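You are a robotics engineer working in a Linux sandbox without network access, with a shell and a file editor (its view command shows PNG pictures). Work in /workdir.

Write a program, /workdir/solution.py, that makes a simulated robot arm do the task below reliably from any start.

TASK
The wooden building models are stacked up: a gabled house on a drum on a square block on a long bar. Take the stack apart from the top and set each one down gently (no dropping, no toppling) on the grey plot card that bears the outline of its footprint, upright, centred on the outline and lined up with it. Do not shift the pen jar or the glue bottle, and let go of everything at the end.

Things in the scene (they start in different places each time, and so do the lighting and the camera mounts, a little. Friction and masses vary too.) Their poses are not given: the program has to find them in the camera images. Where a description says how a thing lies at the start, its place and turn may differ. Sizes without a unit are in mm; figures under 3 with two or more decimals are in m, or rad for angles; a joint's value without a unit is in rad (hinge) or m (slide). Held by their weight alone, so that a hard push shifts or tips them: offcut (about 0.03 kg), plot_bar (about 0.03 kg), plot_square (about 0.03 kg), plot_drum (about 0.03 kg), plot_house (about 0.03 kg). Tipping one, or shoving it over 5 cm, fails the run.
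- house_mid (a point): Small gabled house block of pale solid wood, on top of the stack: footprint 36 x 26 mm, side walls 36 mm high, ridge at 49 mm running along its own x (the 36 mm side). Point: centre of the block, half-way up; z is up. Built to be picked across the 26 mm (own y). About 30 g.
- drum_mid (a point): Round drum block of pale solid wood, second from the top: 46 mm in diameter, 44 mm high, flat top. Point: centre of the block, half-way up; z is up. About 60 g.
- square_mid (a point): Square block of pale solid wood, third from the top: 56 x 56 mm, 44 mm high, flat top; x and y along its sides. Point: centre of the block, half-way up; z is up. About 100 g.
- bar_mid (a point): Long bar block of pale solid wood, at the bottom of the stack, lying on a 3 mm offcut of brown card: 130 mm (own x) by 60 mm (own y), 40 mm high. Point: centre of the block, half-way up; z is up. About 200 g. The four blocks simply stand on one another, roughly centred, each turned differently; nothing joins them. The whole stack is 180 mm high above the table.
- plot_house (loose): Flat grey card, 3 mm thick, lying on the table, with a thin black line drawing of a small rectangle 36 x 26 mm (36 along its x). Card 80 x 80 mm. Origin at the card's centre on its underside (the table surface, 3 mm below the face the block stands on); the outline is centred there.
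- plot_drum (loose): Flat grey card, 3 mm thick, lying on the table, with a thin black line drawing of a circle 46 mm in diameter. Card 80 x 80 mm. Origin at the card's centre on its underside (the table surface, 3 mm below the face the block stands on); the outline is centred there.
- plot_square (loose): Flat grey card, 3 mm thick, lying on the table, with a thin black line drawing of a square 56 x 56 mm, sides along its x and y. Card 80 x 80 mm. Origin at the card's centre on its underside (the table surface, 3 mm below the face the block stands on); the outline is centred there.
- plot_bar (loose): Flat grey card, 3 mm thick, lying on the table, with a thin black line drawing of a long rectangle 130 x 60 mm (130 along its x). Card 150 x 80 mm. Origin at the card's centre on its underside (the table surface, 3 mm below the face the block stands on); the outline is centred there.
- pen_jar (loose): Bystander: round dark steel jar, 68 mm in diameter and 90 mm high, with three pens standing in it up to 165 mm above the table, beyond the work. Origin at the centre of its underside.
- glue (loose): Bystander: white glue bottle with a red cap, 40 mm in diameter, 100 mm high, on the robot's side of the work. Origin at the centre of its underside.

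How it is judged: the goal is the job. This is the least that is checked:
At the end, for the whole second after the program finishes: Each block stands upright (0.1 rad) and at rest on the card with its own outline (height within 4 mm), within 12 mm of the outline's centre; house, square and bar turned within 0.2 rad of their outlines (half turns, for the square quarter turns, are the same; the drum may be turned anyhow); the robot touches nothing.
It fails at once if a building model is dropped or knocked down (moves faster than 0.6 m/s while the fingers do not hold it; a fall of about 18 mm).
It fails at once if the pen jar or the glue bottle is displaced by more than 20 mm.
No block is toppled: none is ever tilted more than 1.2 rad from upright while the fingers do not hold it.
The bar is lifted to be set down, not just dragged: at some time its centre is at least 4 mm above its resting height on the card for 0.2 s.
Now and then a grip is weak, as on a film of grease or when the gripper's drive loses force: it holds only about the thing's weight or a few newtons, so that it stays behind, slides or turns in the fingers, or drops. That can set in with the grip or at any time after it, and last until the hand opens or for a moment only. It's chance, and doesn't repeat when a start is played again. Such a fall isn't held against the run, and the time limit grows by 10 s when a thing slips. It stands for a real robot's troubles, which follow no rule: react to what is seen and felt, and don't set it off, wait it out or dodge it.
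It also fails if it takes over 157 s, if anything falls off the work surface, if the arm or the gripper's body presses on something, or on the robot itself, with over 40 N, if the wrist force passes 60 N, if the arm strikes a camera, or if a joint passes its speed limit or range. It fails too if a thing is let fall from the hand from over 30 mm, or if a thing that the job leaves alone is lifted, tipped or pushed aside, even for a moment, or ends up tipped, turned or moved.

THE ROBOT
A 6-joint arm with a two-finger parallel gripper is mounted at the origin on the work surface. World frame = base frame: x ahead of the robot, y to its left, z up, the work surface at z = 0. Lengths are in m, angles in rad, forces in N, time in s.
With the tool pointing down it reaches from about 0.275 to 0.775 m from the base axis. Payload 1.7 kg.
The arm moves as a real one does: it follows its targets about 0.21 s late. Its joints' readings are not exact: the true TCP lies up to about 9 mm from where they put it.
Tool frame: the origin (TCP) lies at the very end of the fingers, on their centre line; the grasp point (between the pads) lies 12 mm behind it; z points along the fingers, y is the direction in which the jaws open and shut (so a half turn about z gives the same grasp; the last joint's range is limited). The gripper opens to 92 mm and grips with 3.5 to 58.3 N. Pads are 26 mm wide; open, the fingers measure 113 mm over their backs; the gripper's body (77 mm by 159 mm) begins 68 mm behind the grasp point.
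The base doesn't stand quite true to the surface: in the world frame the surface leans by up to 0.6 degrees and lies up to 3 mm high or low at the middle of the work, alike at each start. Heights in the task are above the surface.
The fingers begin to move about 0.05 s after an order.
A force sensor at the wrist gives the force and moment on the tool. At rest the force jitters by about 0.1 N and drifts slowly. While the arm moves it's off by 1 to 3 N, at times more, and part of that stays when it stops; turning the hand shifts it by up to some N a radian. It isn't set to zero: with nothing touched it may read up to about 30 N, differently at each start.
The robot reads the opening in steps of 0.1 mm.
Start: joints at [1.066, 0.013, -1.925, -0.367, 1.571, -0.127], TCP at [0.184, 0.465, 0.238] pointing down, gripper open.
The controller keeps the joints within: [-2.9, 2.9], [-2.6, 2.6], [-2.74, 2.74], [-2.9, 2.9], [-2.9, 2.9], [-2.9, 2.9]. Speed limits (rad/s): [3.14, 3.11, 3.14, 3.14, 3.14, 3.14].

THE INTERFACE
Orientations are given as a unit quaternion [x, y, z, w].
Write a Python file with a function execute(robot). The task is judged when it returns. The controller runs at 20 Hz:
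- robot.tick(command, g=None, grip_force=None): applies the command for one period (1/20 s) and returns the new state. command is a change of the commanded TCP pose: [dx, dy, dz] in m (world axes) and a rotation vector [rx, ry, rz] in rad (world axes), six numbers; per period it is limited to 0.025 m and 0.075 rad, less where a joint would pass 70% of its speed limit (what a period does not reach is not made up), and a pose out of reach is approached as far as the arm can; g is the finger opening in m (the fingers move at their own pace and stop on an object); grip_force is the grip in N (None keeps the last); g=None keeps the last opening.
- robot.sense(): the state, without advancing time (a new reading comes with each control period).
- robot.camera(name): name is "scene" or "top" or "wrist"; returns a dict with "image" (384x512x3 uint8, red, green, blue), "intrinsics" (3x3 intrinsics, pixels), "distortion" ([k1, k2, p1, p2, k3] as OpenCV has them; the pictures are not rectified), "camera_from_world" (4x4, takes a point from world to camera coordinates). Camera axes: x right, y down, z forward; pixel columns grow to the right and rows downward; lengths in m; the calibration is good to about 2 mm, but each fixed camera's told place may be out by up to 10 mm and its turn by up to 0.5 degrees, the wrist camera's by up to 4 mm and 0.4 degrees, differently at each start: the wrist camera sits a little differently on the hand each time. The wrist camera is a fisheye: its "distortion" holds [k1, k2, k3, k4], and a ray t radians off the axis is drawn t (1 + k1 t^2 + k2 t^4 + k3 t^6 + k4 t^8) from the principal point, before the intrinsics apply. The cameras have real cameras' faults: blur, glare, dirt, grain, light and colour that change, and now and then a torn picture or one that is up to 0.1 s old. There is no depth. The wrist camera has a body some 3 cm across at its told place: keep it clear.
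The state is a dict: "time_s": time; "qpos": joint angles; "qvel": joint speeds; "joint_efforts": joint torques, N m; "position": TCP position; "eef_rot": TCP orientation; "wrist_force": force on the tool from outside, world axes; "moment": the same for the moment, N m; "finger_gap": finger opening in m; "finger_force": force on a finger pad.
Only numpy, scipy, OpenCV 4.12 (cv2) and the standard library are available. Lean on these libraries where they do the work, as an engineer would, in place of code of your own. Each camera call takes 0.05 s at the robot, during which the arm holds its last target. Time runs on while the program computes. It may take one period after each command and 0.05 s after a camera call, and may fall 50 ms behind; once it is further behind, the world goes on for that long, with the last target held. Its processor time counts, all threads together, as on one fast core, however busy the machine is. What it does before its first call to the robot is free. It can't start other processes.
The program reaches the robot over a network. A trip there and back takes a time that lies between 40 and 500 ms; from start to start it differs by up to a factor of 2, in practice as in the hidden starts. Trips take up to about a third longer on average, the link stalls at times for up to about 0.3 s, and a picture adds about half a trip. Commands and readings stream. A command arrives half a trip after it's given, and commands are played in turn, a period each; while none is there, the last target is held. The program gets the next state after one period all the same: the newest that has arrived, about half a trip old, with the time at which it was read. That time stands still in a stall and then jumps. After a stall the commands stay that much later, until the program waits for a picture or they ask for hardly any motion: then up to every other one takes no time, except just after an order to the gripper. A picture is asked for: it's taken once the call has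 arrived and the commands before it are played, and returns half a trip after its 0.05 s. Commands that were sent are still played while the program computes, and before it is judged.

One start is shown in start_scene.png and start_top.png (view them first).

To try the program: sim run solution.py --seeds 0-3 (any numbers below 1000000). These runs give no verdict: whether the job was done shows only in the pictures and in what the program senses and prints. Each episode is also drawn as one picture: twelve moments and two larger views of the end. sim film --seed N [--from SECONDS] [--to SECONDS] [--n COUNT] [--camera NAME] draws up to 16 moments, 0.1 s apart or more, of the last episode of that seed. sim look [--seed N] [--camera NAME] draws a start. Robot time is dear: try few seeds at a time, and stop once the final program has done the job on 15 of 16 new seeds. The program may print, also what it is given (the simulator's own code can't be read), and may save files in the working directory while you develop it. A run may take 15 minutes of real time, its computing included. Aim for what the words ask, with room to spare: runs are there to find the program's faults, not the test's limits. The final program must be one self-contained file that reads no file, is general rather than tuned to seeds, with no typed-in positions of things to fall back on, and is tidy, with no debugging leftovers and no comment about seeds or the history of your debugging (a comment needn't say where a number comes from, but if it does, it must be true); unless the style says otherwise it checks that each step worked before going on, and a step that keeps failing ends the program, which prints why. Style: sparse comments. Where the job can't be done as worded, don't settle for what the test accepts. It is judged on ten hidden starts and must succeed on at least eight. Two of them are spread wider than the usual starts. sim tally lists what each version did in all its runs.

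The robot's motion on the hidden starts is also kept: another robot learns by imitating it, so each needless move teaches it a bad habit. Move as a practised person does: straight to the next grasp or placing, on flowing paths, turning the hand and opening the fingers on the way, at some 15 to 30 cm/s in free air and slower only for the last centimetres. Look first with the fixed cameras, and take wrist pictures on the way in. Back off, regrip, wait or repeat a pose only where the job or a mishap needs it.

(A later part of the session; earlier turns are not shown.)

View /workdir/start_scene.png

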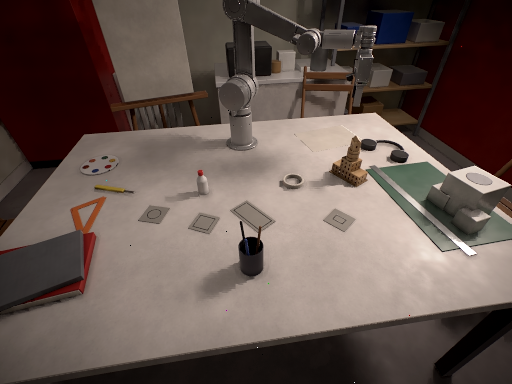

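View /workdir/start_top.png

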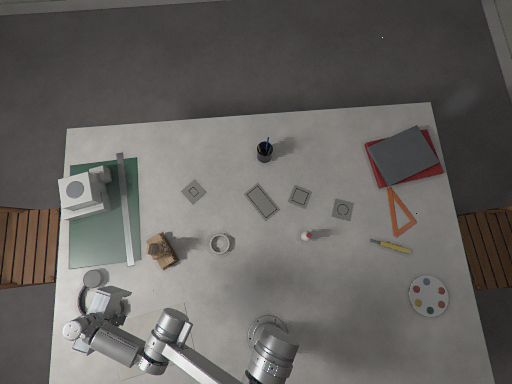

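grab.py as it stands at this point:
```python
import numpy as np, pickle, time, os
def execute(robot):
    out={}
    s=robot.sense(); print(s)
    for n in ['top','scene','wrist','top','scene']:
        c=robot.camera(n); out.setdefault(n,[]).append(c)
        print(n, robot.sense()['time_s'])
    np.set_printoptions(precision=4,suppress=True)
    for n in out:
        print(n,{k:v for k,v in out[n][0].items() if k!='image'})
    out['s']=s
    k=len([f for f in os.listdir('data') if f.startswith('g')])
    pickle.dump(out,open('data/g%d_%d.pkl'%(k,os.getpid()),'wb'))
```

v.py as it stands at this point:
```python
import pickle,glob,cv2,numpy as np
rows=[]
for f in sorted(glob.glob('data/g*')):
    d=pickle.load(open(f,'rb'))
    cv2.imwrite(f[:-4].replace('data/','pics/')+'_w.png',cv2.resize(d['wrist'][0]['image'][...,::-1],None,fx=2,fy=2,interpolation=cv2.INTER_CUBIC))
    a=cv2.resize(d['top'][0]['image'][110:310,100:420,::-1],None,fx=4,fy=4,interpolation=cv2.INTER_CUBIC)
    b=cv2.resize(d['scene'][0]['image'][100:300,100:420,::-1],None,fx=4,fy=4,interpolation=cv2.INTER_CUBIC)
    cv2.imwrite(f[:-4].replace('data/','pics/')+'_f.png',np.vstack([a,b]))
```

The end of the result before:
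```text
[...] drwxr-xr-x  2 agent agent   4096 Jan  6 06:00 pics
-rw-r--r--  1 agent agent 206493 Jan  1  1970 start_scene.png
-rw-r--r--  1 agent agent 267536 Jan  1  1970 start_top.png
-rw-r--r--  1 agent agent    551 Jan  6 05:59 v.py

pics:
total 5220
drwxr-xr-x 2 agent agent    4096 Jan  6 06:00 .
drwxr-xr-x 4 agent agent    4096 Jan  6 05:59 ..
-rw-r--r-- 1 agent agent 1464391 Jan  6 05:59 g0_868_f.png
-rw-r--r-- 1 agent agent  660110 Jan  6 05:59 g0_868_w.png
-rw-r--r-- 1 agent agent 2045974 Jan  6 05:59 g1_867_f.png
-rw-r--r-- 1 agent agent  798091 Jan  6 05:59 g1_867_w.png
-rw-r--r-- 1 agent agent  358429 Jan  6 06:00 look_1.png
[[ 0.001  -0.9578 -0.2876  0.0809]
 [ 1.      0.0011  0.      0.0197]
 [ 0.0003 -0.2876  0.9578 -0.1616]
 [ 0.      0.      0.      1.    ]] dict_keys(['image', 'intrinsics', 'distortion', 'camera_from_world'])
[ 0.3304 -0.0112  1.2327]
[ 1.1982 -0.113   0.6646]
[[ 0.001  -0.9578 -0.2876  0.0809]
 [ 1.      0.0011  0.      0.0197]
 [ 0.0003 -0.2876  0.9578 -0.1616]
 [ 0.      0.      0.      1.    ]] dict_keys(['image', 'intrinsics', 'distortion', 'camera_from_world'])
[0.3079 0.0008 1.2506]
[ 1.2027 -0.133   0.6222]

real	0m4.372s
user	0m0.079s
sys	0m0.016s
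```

```bash
cd /workdir; cat > grab.py <<'E'
import numpy as np, pickle, os, time
def execute(robot):
    out={'s':robot.sense()}
    for n in ['top','scene','wrist','top','scene']:
        out.setdefault(n,[]).append(robot.camera(n))
    k='%08d'%int(abs(out['s']['wrist_force'][0])*1e6)
    print(k, robot.sense()['time_s'])
    pickle.dump(out,open('data/g%s.pkl'%k,'wb'))
E
time sim run grab.py --seeds 2-17 | grep -v peaks | paste - - - 
```

```text
seed 2: ran (2.06 s)	  printed:	    00206397 0.7333
seed 3: ran (1.87 s)	  printed:	    02484872 0.5417
seed 4: ran (1.96 s)	  printed:	    06218477 0.6333
seed 5: ran (2.19 s)	  printed:	    01176802 0.8583
seed 6: ran (1.94 s)	  printed:	    02713133 0.625
seed 7: ran (1.87 s)	  printed:	    01472401 0.55
seed 8: ran (1.89 s)	  printed:	    00120664 0.5667
seed 9: ran (1.97 s)	  printed:	    02722939 0.65
seed 10: ran (1.9 s)	  printed:	    01786593 0.5833
seed 11: ran (1.88 s)	  printed:	    04105340 0.5667
seed 12: ran (1.89 s)	  printed:	    02205134 0.575
seed 13: ran (1.94 s)	  printed:	    01365594 0.6167
seed 14: ran (1.88 s)	  printed:	    03395305 0.5583
seed 15: ran (1.89 s)	  printed:	    01169545 0.5667
seed 16: ran (1.97 s)	  printed:	    03029981 0.65
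seed 17: ran (1.87 s)	  printed:	    06853872 0.55
16 run		

real	0m41.532s
user	0m0.064s
sys	0m0.036s
```

```bash
cd /workdir/data; i=2; for k in 00206397 02484872 06218477 01176802 02713133 01472401 00120664 02722939 01786593 04105340 02205134 01365594 03395305 01169545 03029981 06853872; do mv g$k.pkl s$(printf %02d $i).pkl; i=$((i+1)); done; python3 -c "
import pickle,glob,os
for f in glob.glob('g*'):
    d=pickle.load(open(f,'rb')); os.rename(f,'s00.pkl' if abs(d['s']['wrist_force'][0]-2.754)<.01 else 's01.pkl')"; cd ..; cat > v.py <<'E'
import pickle,glob,cv2,numpy as np
def ortho(c,z=0.003,res=0.002):
    xs=np.arange(0.85,0.15,-res); ys=np.arange(0.55,-0.5,-res)
    X,Y=np.meshgrid(xs,ys,indexing='ij'); P=np.stack([X,Y,X*0+z],-1).reshape(-1,3)
    T=c['camera_from_world']
    uv=cv2.projectPoints(P,cv2.Rodrigues(T[:3,:3])[0],T[:3,3],c['intrinsics'],np.array(c['distortion']))[0].reshape(X.shape+(2,)).astype('f')
    return cv2.remap(c['image'],uv,None,cv2.INTER_CUBIC)[...,::-1]
for cam in ['top','scene']:
  ims=[ortho(pickle.load(open(f,'rb'))[cam][0]) for f in sorted(glob.glob('data/s*'))]
  for k in range(2):
    cv2.imwrite(f'pics/o_{cam}{k}.png',np.vstack([np.hstack(ims[9*k+i*3:9*k+i*3+3]) for i in range(3)]))
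E
python3 v.py
```

View /workdir/pics/o_top0.png

View /workdir/pics/o_top1.png

View /workdir/pics/o_scene0.png

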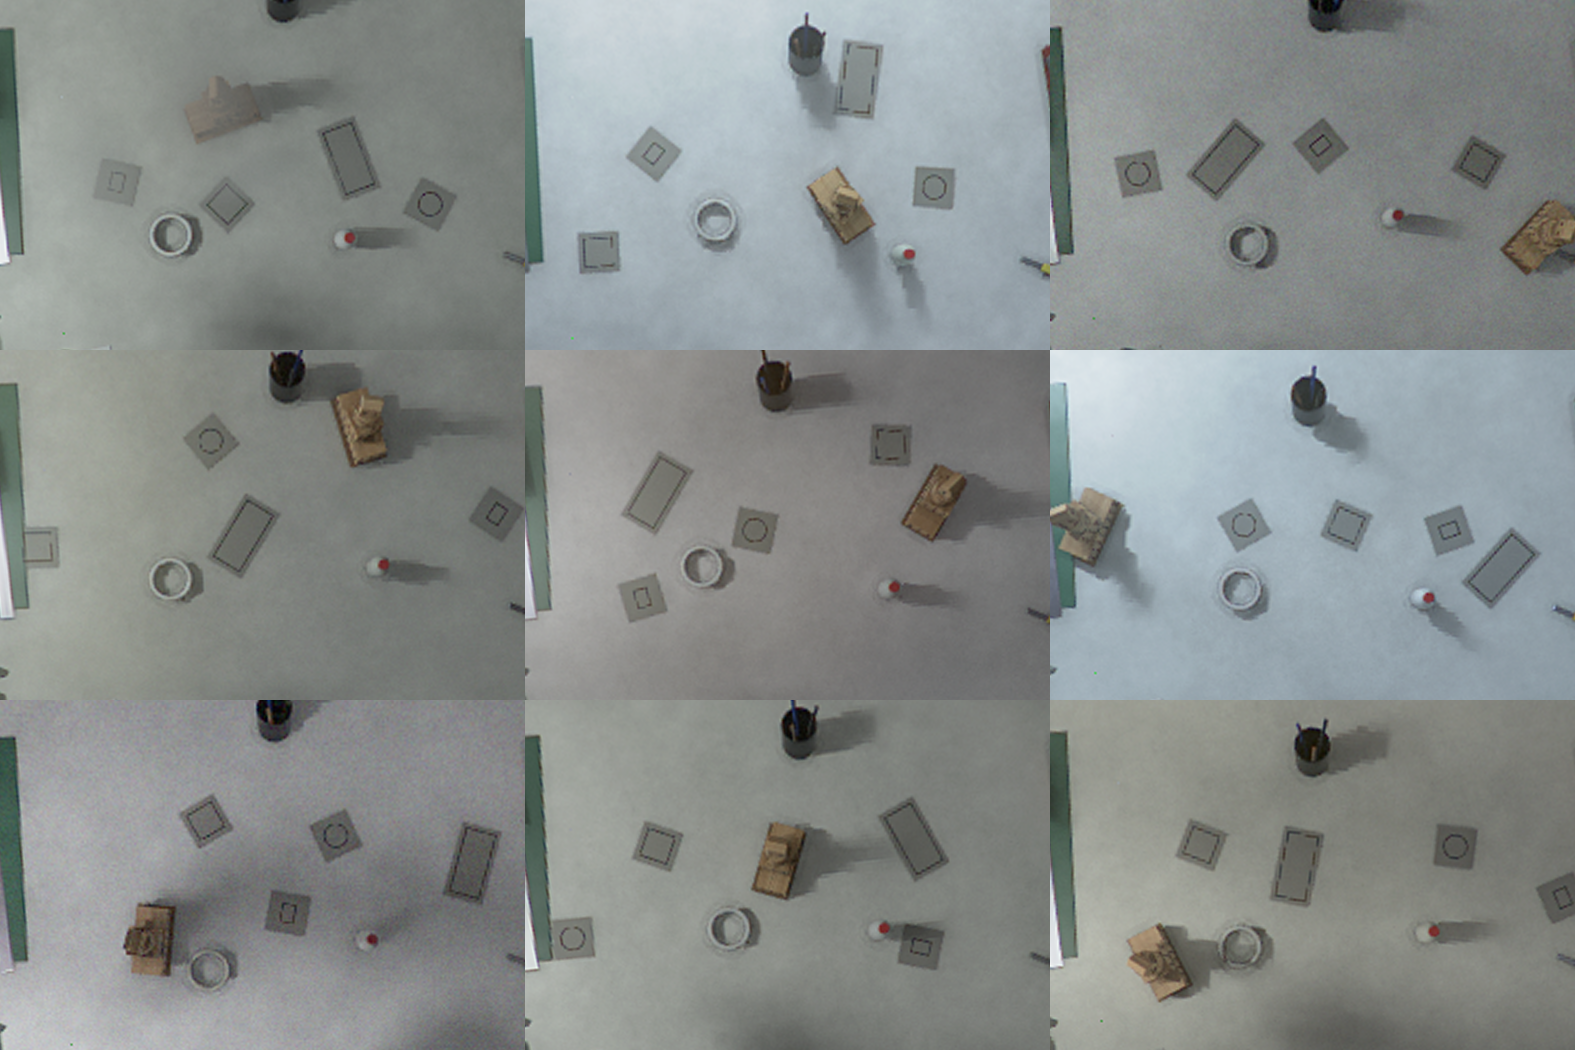

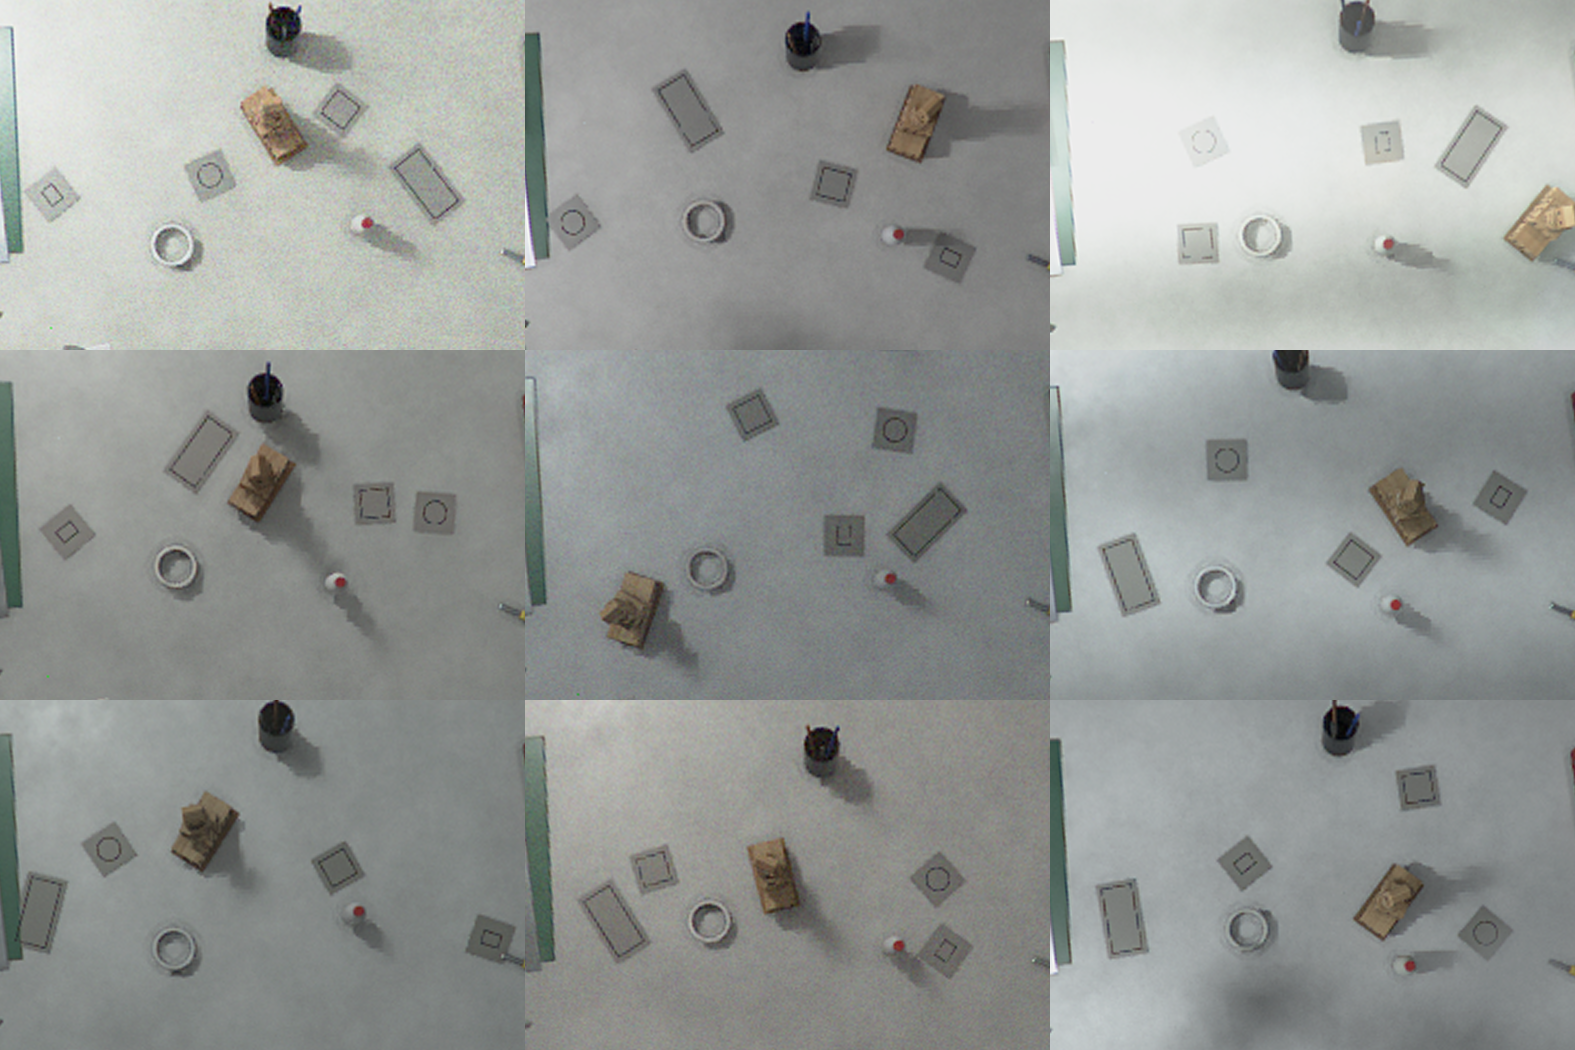

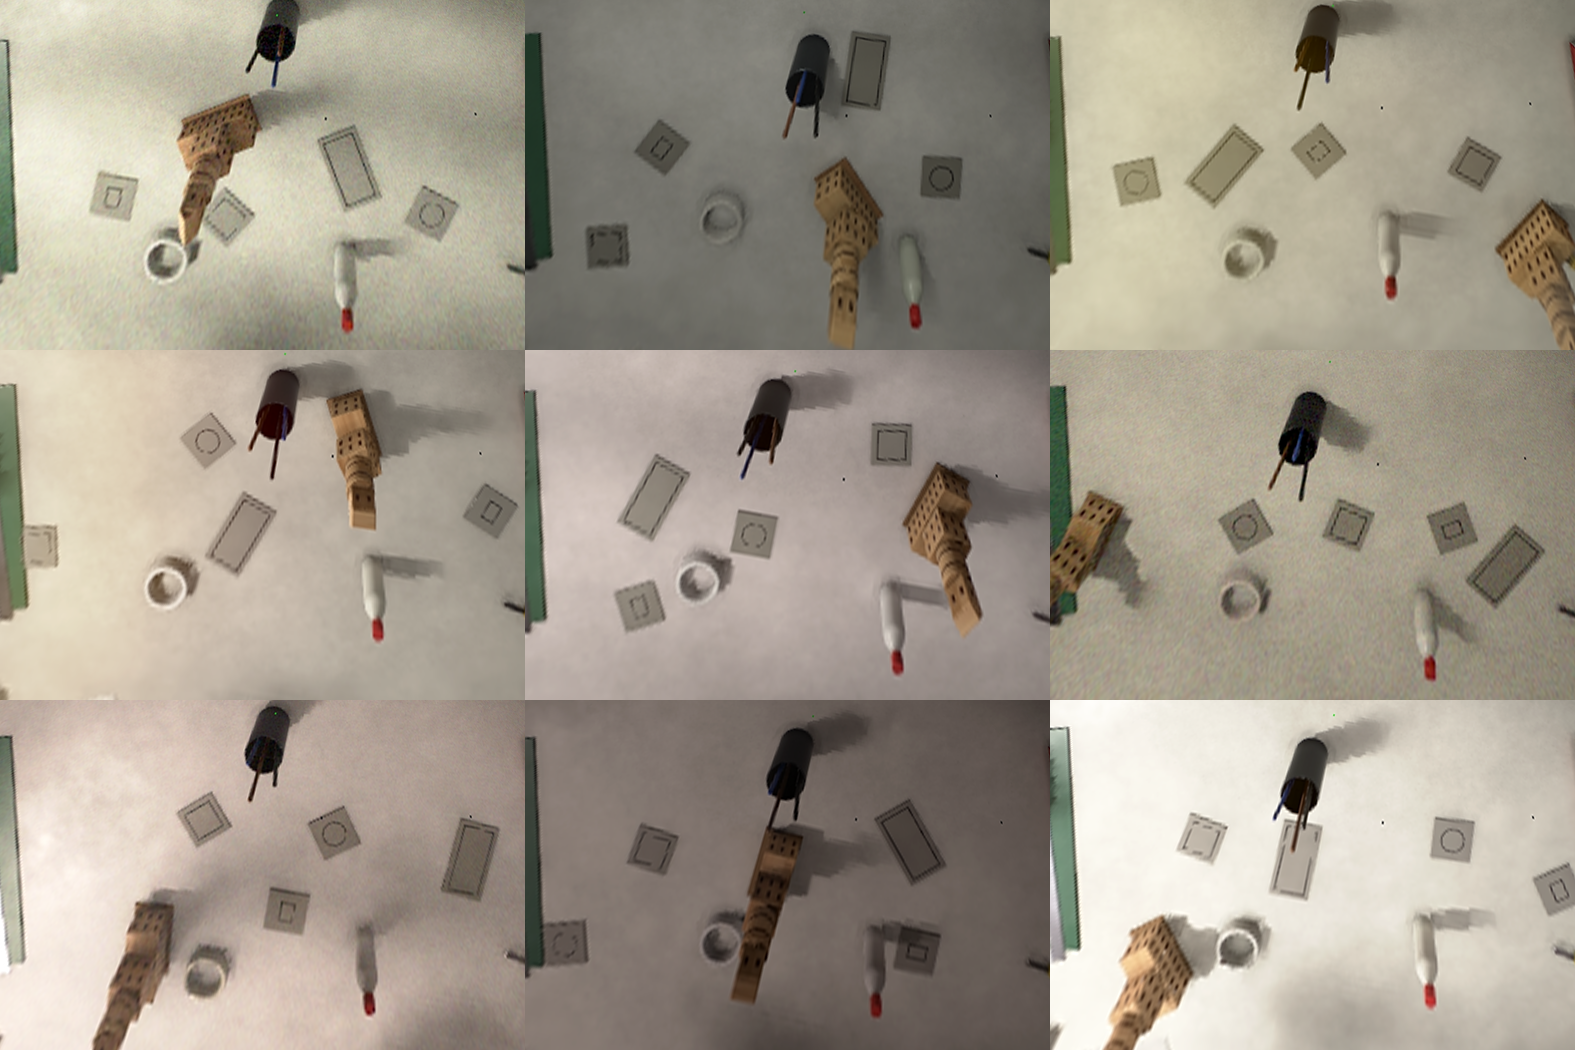

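```bash
cd /workdir; cat > explore.py <<'E'
import numpy as np, pickle, cv2
from scipy.spatial.transform import Rotation as R
def down(y): return R.from_euler('z',y)*R.from_euler('x',np.pi)
def execute(robot):
    s=robot.sense(); out={'s':s,'w':[],'log':[]}
    for n in ['top','scene']: out[n]=[robot.camera(n)]
    c=out['top'][0]
    xs=np.arange(0.25,.75,.004); ys=np.arange(-.52,.55,.004)
    X,Y=np.meshgrid(xs,ys,indexing='ij'); P=np.stack([X,Y,X*0+.06],-1).reshape(-1,3)
    T=c['camera_from_world']
    uv=cv2.projectPoints(P,cv2.Rodrigues(T[:3,:3])[0],T[:3,3],c['intrinsics'],np.array(c['distortion']))[0].reshape(X.shape+(2,)).astype('f')
    im=np.log(cv2.remap(c['image'],uv,None,1)+5.); m=cv2.blur(im[...,0]-im[...,2],(17,17))
    i=np.unravel_index(m.argmax(),m.shape); st=np.array([X[i],Y[i]]); print(st)
    p=s['position'].copy(); r=R.from_quat(s['eef_rot'])
    def go(q,yaw,g=None,wait=8):
        nonlocal p,r
        d=np.array(q)-p; w=(down(yaw)*r.inv()).as_rotvec()
        n=int(max(np.linalg.norm(d)/.25,np.linalg.norm(w)/.8,.5)*20*1.3)
        u=np.linspace(0,1,n+1); u=u*u*(3-2*u)
        for k in list(np.diff(u))+[0]*wait:
            s=robot.tick(np.r_[d*k,w*k],g); p=p+d*k; out['log'].append((p.copy(),s))
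        r=down(yaw)
    def pic(): out['w'].append((robot.camera('wrist'),robot.sense()))
    az=np.arctan2(st[1],st[0]); u=np.array([np.cos(az),np.sin(az)]); v=np.array([-u[1],u[0]])
    pic()
    go([*(st+.16*v),.25],az,wait=0);pic();go(p,az,wait=0);pic()
    go([*st,.26],az);pic()
    go([*st,.215],az);pic()
    go([*st,.215],az+.8,g=.05);pic()
    go([*st,.215],az-.8,g=.03);pic()
    go([*(st-.1*u),.215],az,g=0.0);pic()
    go([.5,0,.24],0,g=.092);pic()
    k='%08d'%int(abs(s['wrist_force'][0])*1e6); print(k)
    pickle.dump(out,open('data/e%s.pkl'%k,'wb'))
E
sim run explore.py --seeds 2-4;  cat > v2.py <<'E'
import pickle,glob,cv2,numpy as np
for f in sorted(glob.glob('data/e*')):
    d=pickle.load(open(f,'rb'))
    ims=[w[0]['image'][...,::-1] for w in d['w']]
    cv2.imwrite(f[:-4].replace('data','pics')+'.png',np.vstack([np.hstack(ims[i*3:i*3+3]) for i in range(3)]))
E
python3 v2.py
```

```text
seed 2: ran (20.23 s)
  peaks (forces smoothed over 0.04 s; joint_speed as a share of its limit): {'wrist_N': 0.79, 'joint_speed': 0.6}
  printed:
    [ 0.63  -0.516]
    00206397
seed 3: ran (16.77 s)
  peaks (forces smoothed over 0.04 s; joint_speed as a share of its limit): {'wrist_N': 0.86, 'joint_speed': 0.29}
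  printed:
    [ 0.662 -0.168]
    02484872
seed 4: ran (20.22 s)
  peaks (forces smoothed over 0.04 s; joint_speed as a share of its limit): {'wrist_N': 0.93, 'joint_speed': 0.52}
  printed:
    [ 0.59 -0.52]
    06218477
seed 2 drawn, picture: /workdir/pics/film_21_2.png
seed 3 drawn, picture: /workdir/pics/film_21_3.png
seed 4 drawn, picture: /workdir/pics/film_21_4.png
3 run
```

View /workdir/pics/e02484872.png

View /workdir/pics/film_21_3.png

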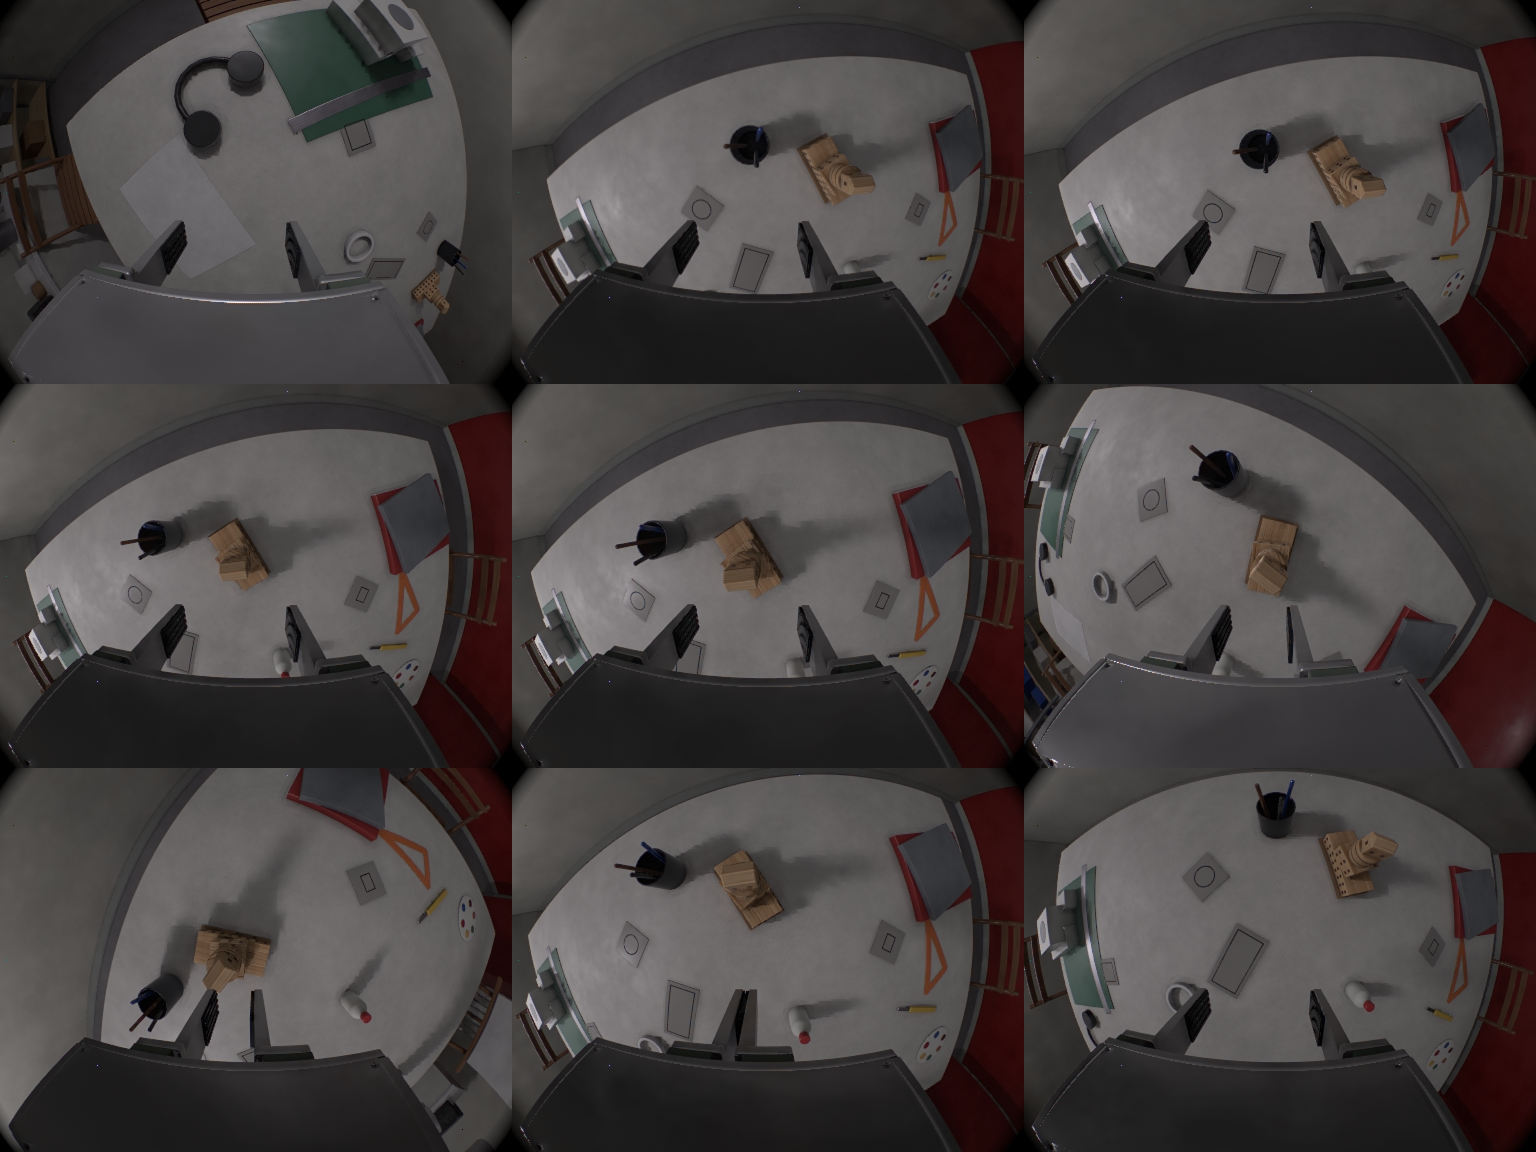

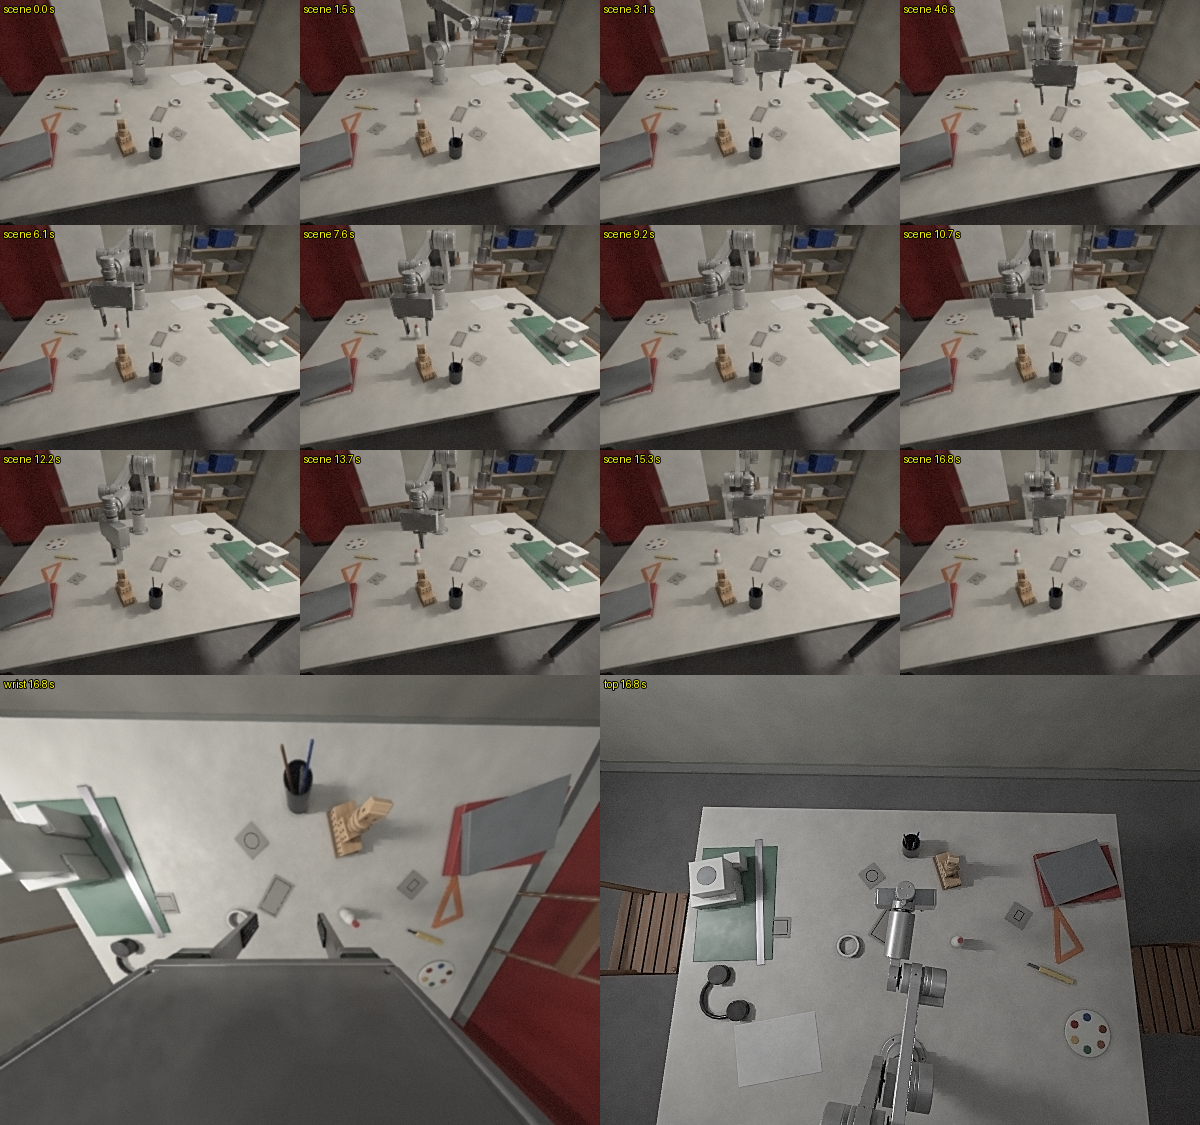

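```bash
cd /workdir; cat > v3.py <<'E'
import pickle,cv2,numpy as np
d=pickle.load(open('data/e02484872.pkl','rb'))
o=[]
for i in [1,3,4,5,6,8]:
    c=d['w'][i][0]; T=c['camera_from_world']
    uv=cv2.fisheye.projectPoints(np.array([[[.662,-.16,.09]]]),cv2.Rodrigues(T[:3,:3])[0],T[:3,3].copy(),c['intrinsics'],np.array(c['distortion']))[0][0,0].astype(int)
    o.append(cv2.resize(cv2.convertScaleAbs(c['image'][uv[1]-50:uv[1]+50,uv[0]-50:uv[0]+50,::-1],alpha=1.6),None,fx=5,fy=5,interpolation=cv2.INTER_CUBIC))
cv2.imwrite('pics/z.png',np.vstack([np.hstack(o[:3]),np.hstack(o[3:])]))
np.set_printoptions(precision=4,suppress=True,linewidth=200)
for p,s in d['log'][40:150:2]: print(round(s['time_s'],3),p,s['position'],s['wrist_force'],s['finger_gap'])
for c,s in d['w']:
    from scipy.spatial.transform import Rotation as R
    T=np.eye(4);T[:3,:3]=R.from_quat(s['eef_rot']).as_matrix();T[:3,3]=s['position']
    print(s['time_s'],(np.linalg.inv(T)@np.linalg.inv(c['camera_from_world']))[:3,3],s['qpos'])
E
python3 v3.py
```

View /workdir/pics/z.png

```text
2.367 [0.4904 0.1819 0.2451] [0.438  0.2304 0.2463] [2.929  0.8224 0.3029] 0.09192199999999999
2.467 [0.5112 0.1627 0.2456] [0.459  0.211  0.2469] [ 2.1929 -0.1512  0.353 ] 0.09192199999999999
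2.567 [0.5315 0.1439 0.246 ] [0.48   0.1916 0.2475] [ 1.5815 -0.3669 -0.1416] 0.09192199999999999
2.667 [0.5513 0.1256 0.2465] [0.5008 0.1724 0.2482] [ 3.3273  0.3529 -1.836 ] 0.09192199999999999
2.767 [0.5704 0.108  0.247 ] [0.5212 0.1534 0.2488] [ 2.7839 -0.6312 -0.297 ] 0.09192199999999999
2.867 [0.5888 0.091  0.2474] [0.5412 0.1349 0.2493] [ 2.7338 -0.5602 -0.4468] 0.09192199999999999
2.958 [0.6062 0.075  0.2478] [0.5589 0.1184 0.2499] [ 2.8222 -0.6202 -0.4866] 0.09192199999999999
3.067 [0.6225 0.0599 0.2482] [0.5791 0.0997 0.2504] [ 1.7569 -1.2036  0.698 ] 0.09192199999999999
3.167 [0.6377 0.0458 0.2485] [0.5969 0.0832 0.2509] [ 2.2685  0.2556 -0.2835] 0.09192199999999999
3.267 [0.6516 0.033  0.2488] [0.6137 0.0676 0.2514] [ 2.631  -0.2118 -0.2352] 0.09192199999999999
3.367 [0.664  0.0215 0.2491] [0.6293 0.053  0.2518] [ 1.9382 -0.8246 -0.556 ] 0.09192199999999999
3.458 [0.6749 0.0115 0.2494] [0.6426 0.0406 0.2521] [ 1.9349 -0.1367 -0.1279] 0.09192199999999999
3.567 [0.6841 0.003  0.2496] [0.6568 0.0274 0.2524] [1.5789 0.0479 0.6693] 0.09192199999999999
3.667 [ 0.6915 -0.0038  0.2498] [0.6683 0.0167 0.2526] [ 2.7037 -0.4565  0.451 ] 0.09192199999999999
3.767 [ 0.6969 -0.0088  0.2499] [0.6781 0.0074 0.2528] [ 2.9063 -0.1455  0.7743] 0.09192199999999999
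3.858 [ 0.7002 -0.0119  0.25  ] [0.6857 0.0004 0.2529] [ 2.3335  0.1271 -0.3342] 0.09192199999999999
3.958 [ 0.7014 -0.0129  0.25  ] [ 0.692  -0.0056  0.2529] [ 2.6188 -0.4983  0.3602] 0.09192199999999999
4.192 [ 0.7014 -0.0129  0.25  ] [ 0.6997 -0.0118  0.2515] [ 2.6921 -0.09   -0.1308] 0.09192199999999999
4.292 [ 0.7014 -0.0129  0.25  ] [ 0.7005 -0.0122  0.2509] [ 2.6822 -0.227   0.1356] 0.09192199999999999
4.392 [ 0.7014 -0.0129  0.25  ] [ 0.7009 -0.0123  0.2508] [ 2.2319 -0.3621  0.1973] 0.09192199999999999
4.492 [ 0.7014 -0.0129  0.25  ] [ 0.7012 -0.0124  0.2508] [ 2.2296 -0.2168  0.3051] 0.09192199999999999
4.6 [ 0.7014 -0.0129  0.25  ] [ 0.7013 -0.0125  0.2507] [ 2.2573 -0.3803  0.2677] 0.09192199999999999
4.7 [ 0.7014 -0.0129  0.25  ] [ 0.7014 -0.0126  0.2506] [ 2.211  -0.1409  0.3433] 0.09192199999999999
4.917 [ 0.7009 -0.0147  0.2501] [ 0.7014 -0.0127  0.2505] [ 2.1214 -0.2011  0.0748] 0.09192199999999999
5.025 [ 0.6977 -0.0272  0.2509] [ 0.7014 -0.0129  0.2505] [ 2.4642 -0.0119  0.    ] 0.09192199999999999
5.125 [ 0.6922 -0.0489  0.2523] [ 0.7012 -0.0163  0.2502] [2.9962 0.2154 0.3552] 0.09192199999999999
5.225 [ 0.6853 -0.076   0.2541] [ 0.698  -0.0269  0.2483] [ 2.6346 -0.8703 -0.2616] 0.09192199999999999
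5.325 [ 0.678  -0.1049  0.2559] [ 0.6932 -0.0454  0.2497] [ 2.9819 -0.336  -0.0122] 0.09192199999999999
5.417 [ 0.6711 -0.132   0.2577] [ 0.6879 -0.0673  0.2525] [2.5139 0.5949 0.7111] 0.09192199999999999
5.525 [ 0.6656 -0.1537  0.2591] [ 0.6808 -0.0961  0.2549] [ 2.196  -0.0522 -0.132 ] 0.09192199999999999
5.617 [ 0.6624 -0.1663  0.2599] [ 0.6748 -0.1199  0.2564] [ 2.634  -0.3417  0.116 ] 0.09192199999999999
5.725 [ 0.662 -0.168  0.26 ] [ 0.6689 -0.1438  0.2583] [ 1.6473 -0.7731  1.2961] 0.09192199999999999
5.825 [ 0.662 -0.168  0.26 ] [ 0.6654 -0.1578  0.2596] [ 2.567  -0.9543 -0.0848] 0.09192199999999999
5.925 [ 0.662 -0.168  0.26 ] [ 0.6638 -0.1639  0.2603] [ 1.8347 -0.101  -0.0757] 0.09192199999999999
6.025 [ 0.662 -0.168  0.26 ] [ 0.6631 -0.1658  0.2604] [ 2.2499 -0.2662  0.0168] 0.09192199999999999
6.242 [ 0.662  -0.168   0.2592] [ 0.6624 -0.1671  0.2605] [ 2.2887 -0.0925  0.2869] 0.09192199999999999
6.333 [ 0.662  -0.168   0.2539] [ 0.6623 -0.1673  0.2604] [ 2.4671 -0.1443  0.1074] 0.09192199999999999
6.433 [ 0.662  -0.168   0.2452] [ 0.6616 -0.1674  0.259 ] [ 2.4894 -0.285  -0.0942] 0.09192199999999999
6.542 [ 0.662  -0.168   0.2349] [ 0.6619 -0.1676  0.2562] [ 2.2685 -0.2035  0.2067] 0.09192199999999999
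6.633 [ 0.662  -0.168   0.2252] [ 0.6621 -0.1677  0.2515] [2.818  0.4331 0.7502] 0.09192199999999999
6.733 [ 0.662  -0.168   0.2179] [ 0.6621 -0.1678  0.2421] [2.711  0.061  0.3616] 0.09192199999999999
6.833 [ 0.662 -0.168  0.215] [ 0.6618 -0.1677  0.2312] [ 2.0961 -0.1227 -0.4295] 0.09192199999999999
6.933 [ 0.662 -0.168  0.215] [ 0.6617 -0.1677  0.2227] [ 2.6291 -0.3305 -0.3744] 0.09192199999999999
7.033 [ 0.662 -0.168  0.215] [ 0.6617 -0.1677  0.2181] [ 2.4996 -0.5659 -0.2938] 0.09192199999999999
7.142 [ 0.662 -0.168  0.215] [ 0.6621 -0.1678  0.2169] [ 2.504  -0.3605 -0.2191] 0.09192199999999999
7.242 [ 0.662 -0.168  0.215] [ 0.6623 -0.1679  0.2166] [ 2.6327 -0.3715  0.0304] 0.09192199999999999
7.533 [ 0.662 -0.168  0.215] [ 0.6622 -0.1678  0.2157] [ 2.4744 -0.4078 -0.0661] 0.091568
7.625 [ 0.662 -0.168  0.215] [ 0.6622 -0.1678  0.2157] [ 2.5251 -0.3616 -0.0691] 0.075402
7.725 [ 0.662 -0.168  0.215] [ 0.6621 -0.1678  0.2156] [ 2.4123 -0.5828  0.1481] 0.054515999999999995
7.833 [ 0.662 -0.168  0.215] [ 0.6621 -0.1678  0.2156] [ 2.5841 -0.71    0.1255] 0.050504
7.933 [ 0.662 -0.168  0.215] [ 0.6621 -0.1678  0.2156] [ 2.098  -0.0585  0.5107] 0.050032
8.033 [ 0.662 -0.168  0.215] [ 0.6621 -0.1678  0.2156] [ 2.3322 -0.5889  0.2319] 0.050032
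8.133 [ 0.662 -0.168  0.215] [ 0.6622 -0.1677  0.2156] [ 2.1179 -0.7998  0.1261] 0.050032
8.233 [ 0.662 -0.168  0.215] [ 0.6622 -0.1677  0.2156] [2.0799 0.0394 0.3093] 0.050032
8.333 [ 0.662 -0.168  0.215] [ 0.6622 -0.1677  0.2156] [ 2.648  -0.3579  0.1259] 0.050032
0.3167 [ 0.0808  0.0197 -0.1616] [ 1.0662  0.0133 -1.9259 -0.3672  1.5708 -0.1268]
4.0917 [ 0.0777  0.0177 -0.1621] [-0.1057  0.6216 -1.0785 -0.133   1.5708  0.1346]
4.875 [ 0.0808  0.0197 -0.1617] [-0.1082  0.6381 -1.0568 -0.1252  1.5706  0.1403]
6.1917 [ 0.0809  0.0193 -0.1616] [-0.3393  0.5682 -1.1353 -0.1343  1.5704 -0.0915]
7.425 [ 0.0809  0.0197 -0.1622] [-0.3409  0.5976 -1.2342 -0.2627  1.5708 -0.0924]
9.2 [ 0.081   0.0196 -0.1616] [-0.3414  0.5979 -1.2346 -0.263   1.5716 -0.8913]
12.3167 [ 0.0809  0.0196 -0.1616] [-0.3414  0.5984 -1.2346 -0.263   1.5702  0.7068]
14.1333 [ 0.081   0.0196 -0.1615] [-0.3563  0.2952 -1.677  -0.4016  1.57   -0.1067]
15.45 [ 0.0811  0.0202 -0.1617] [-0.1283  0.0123 -1.9211 -0.3637  1.5709 -0.1274]
```

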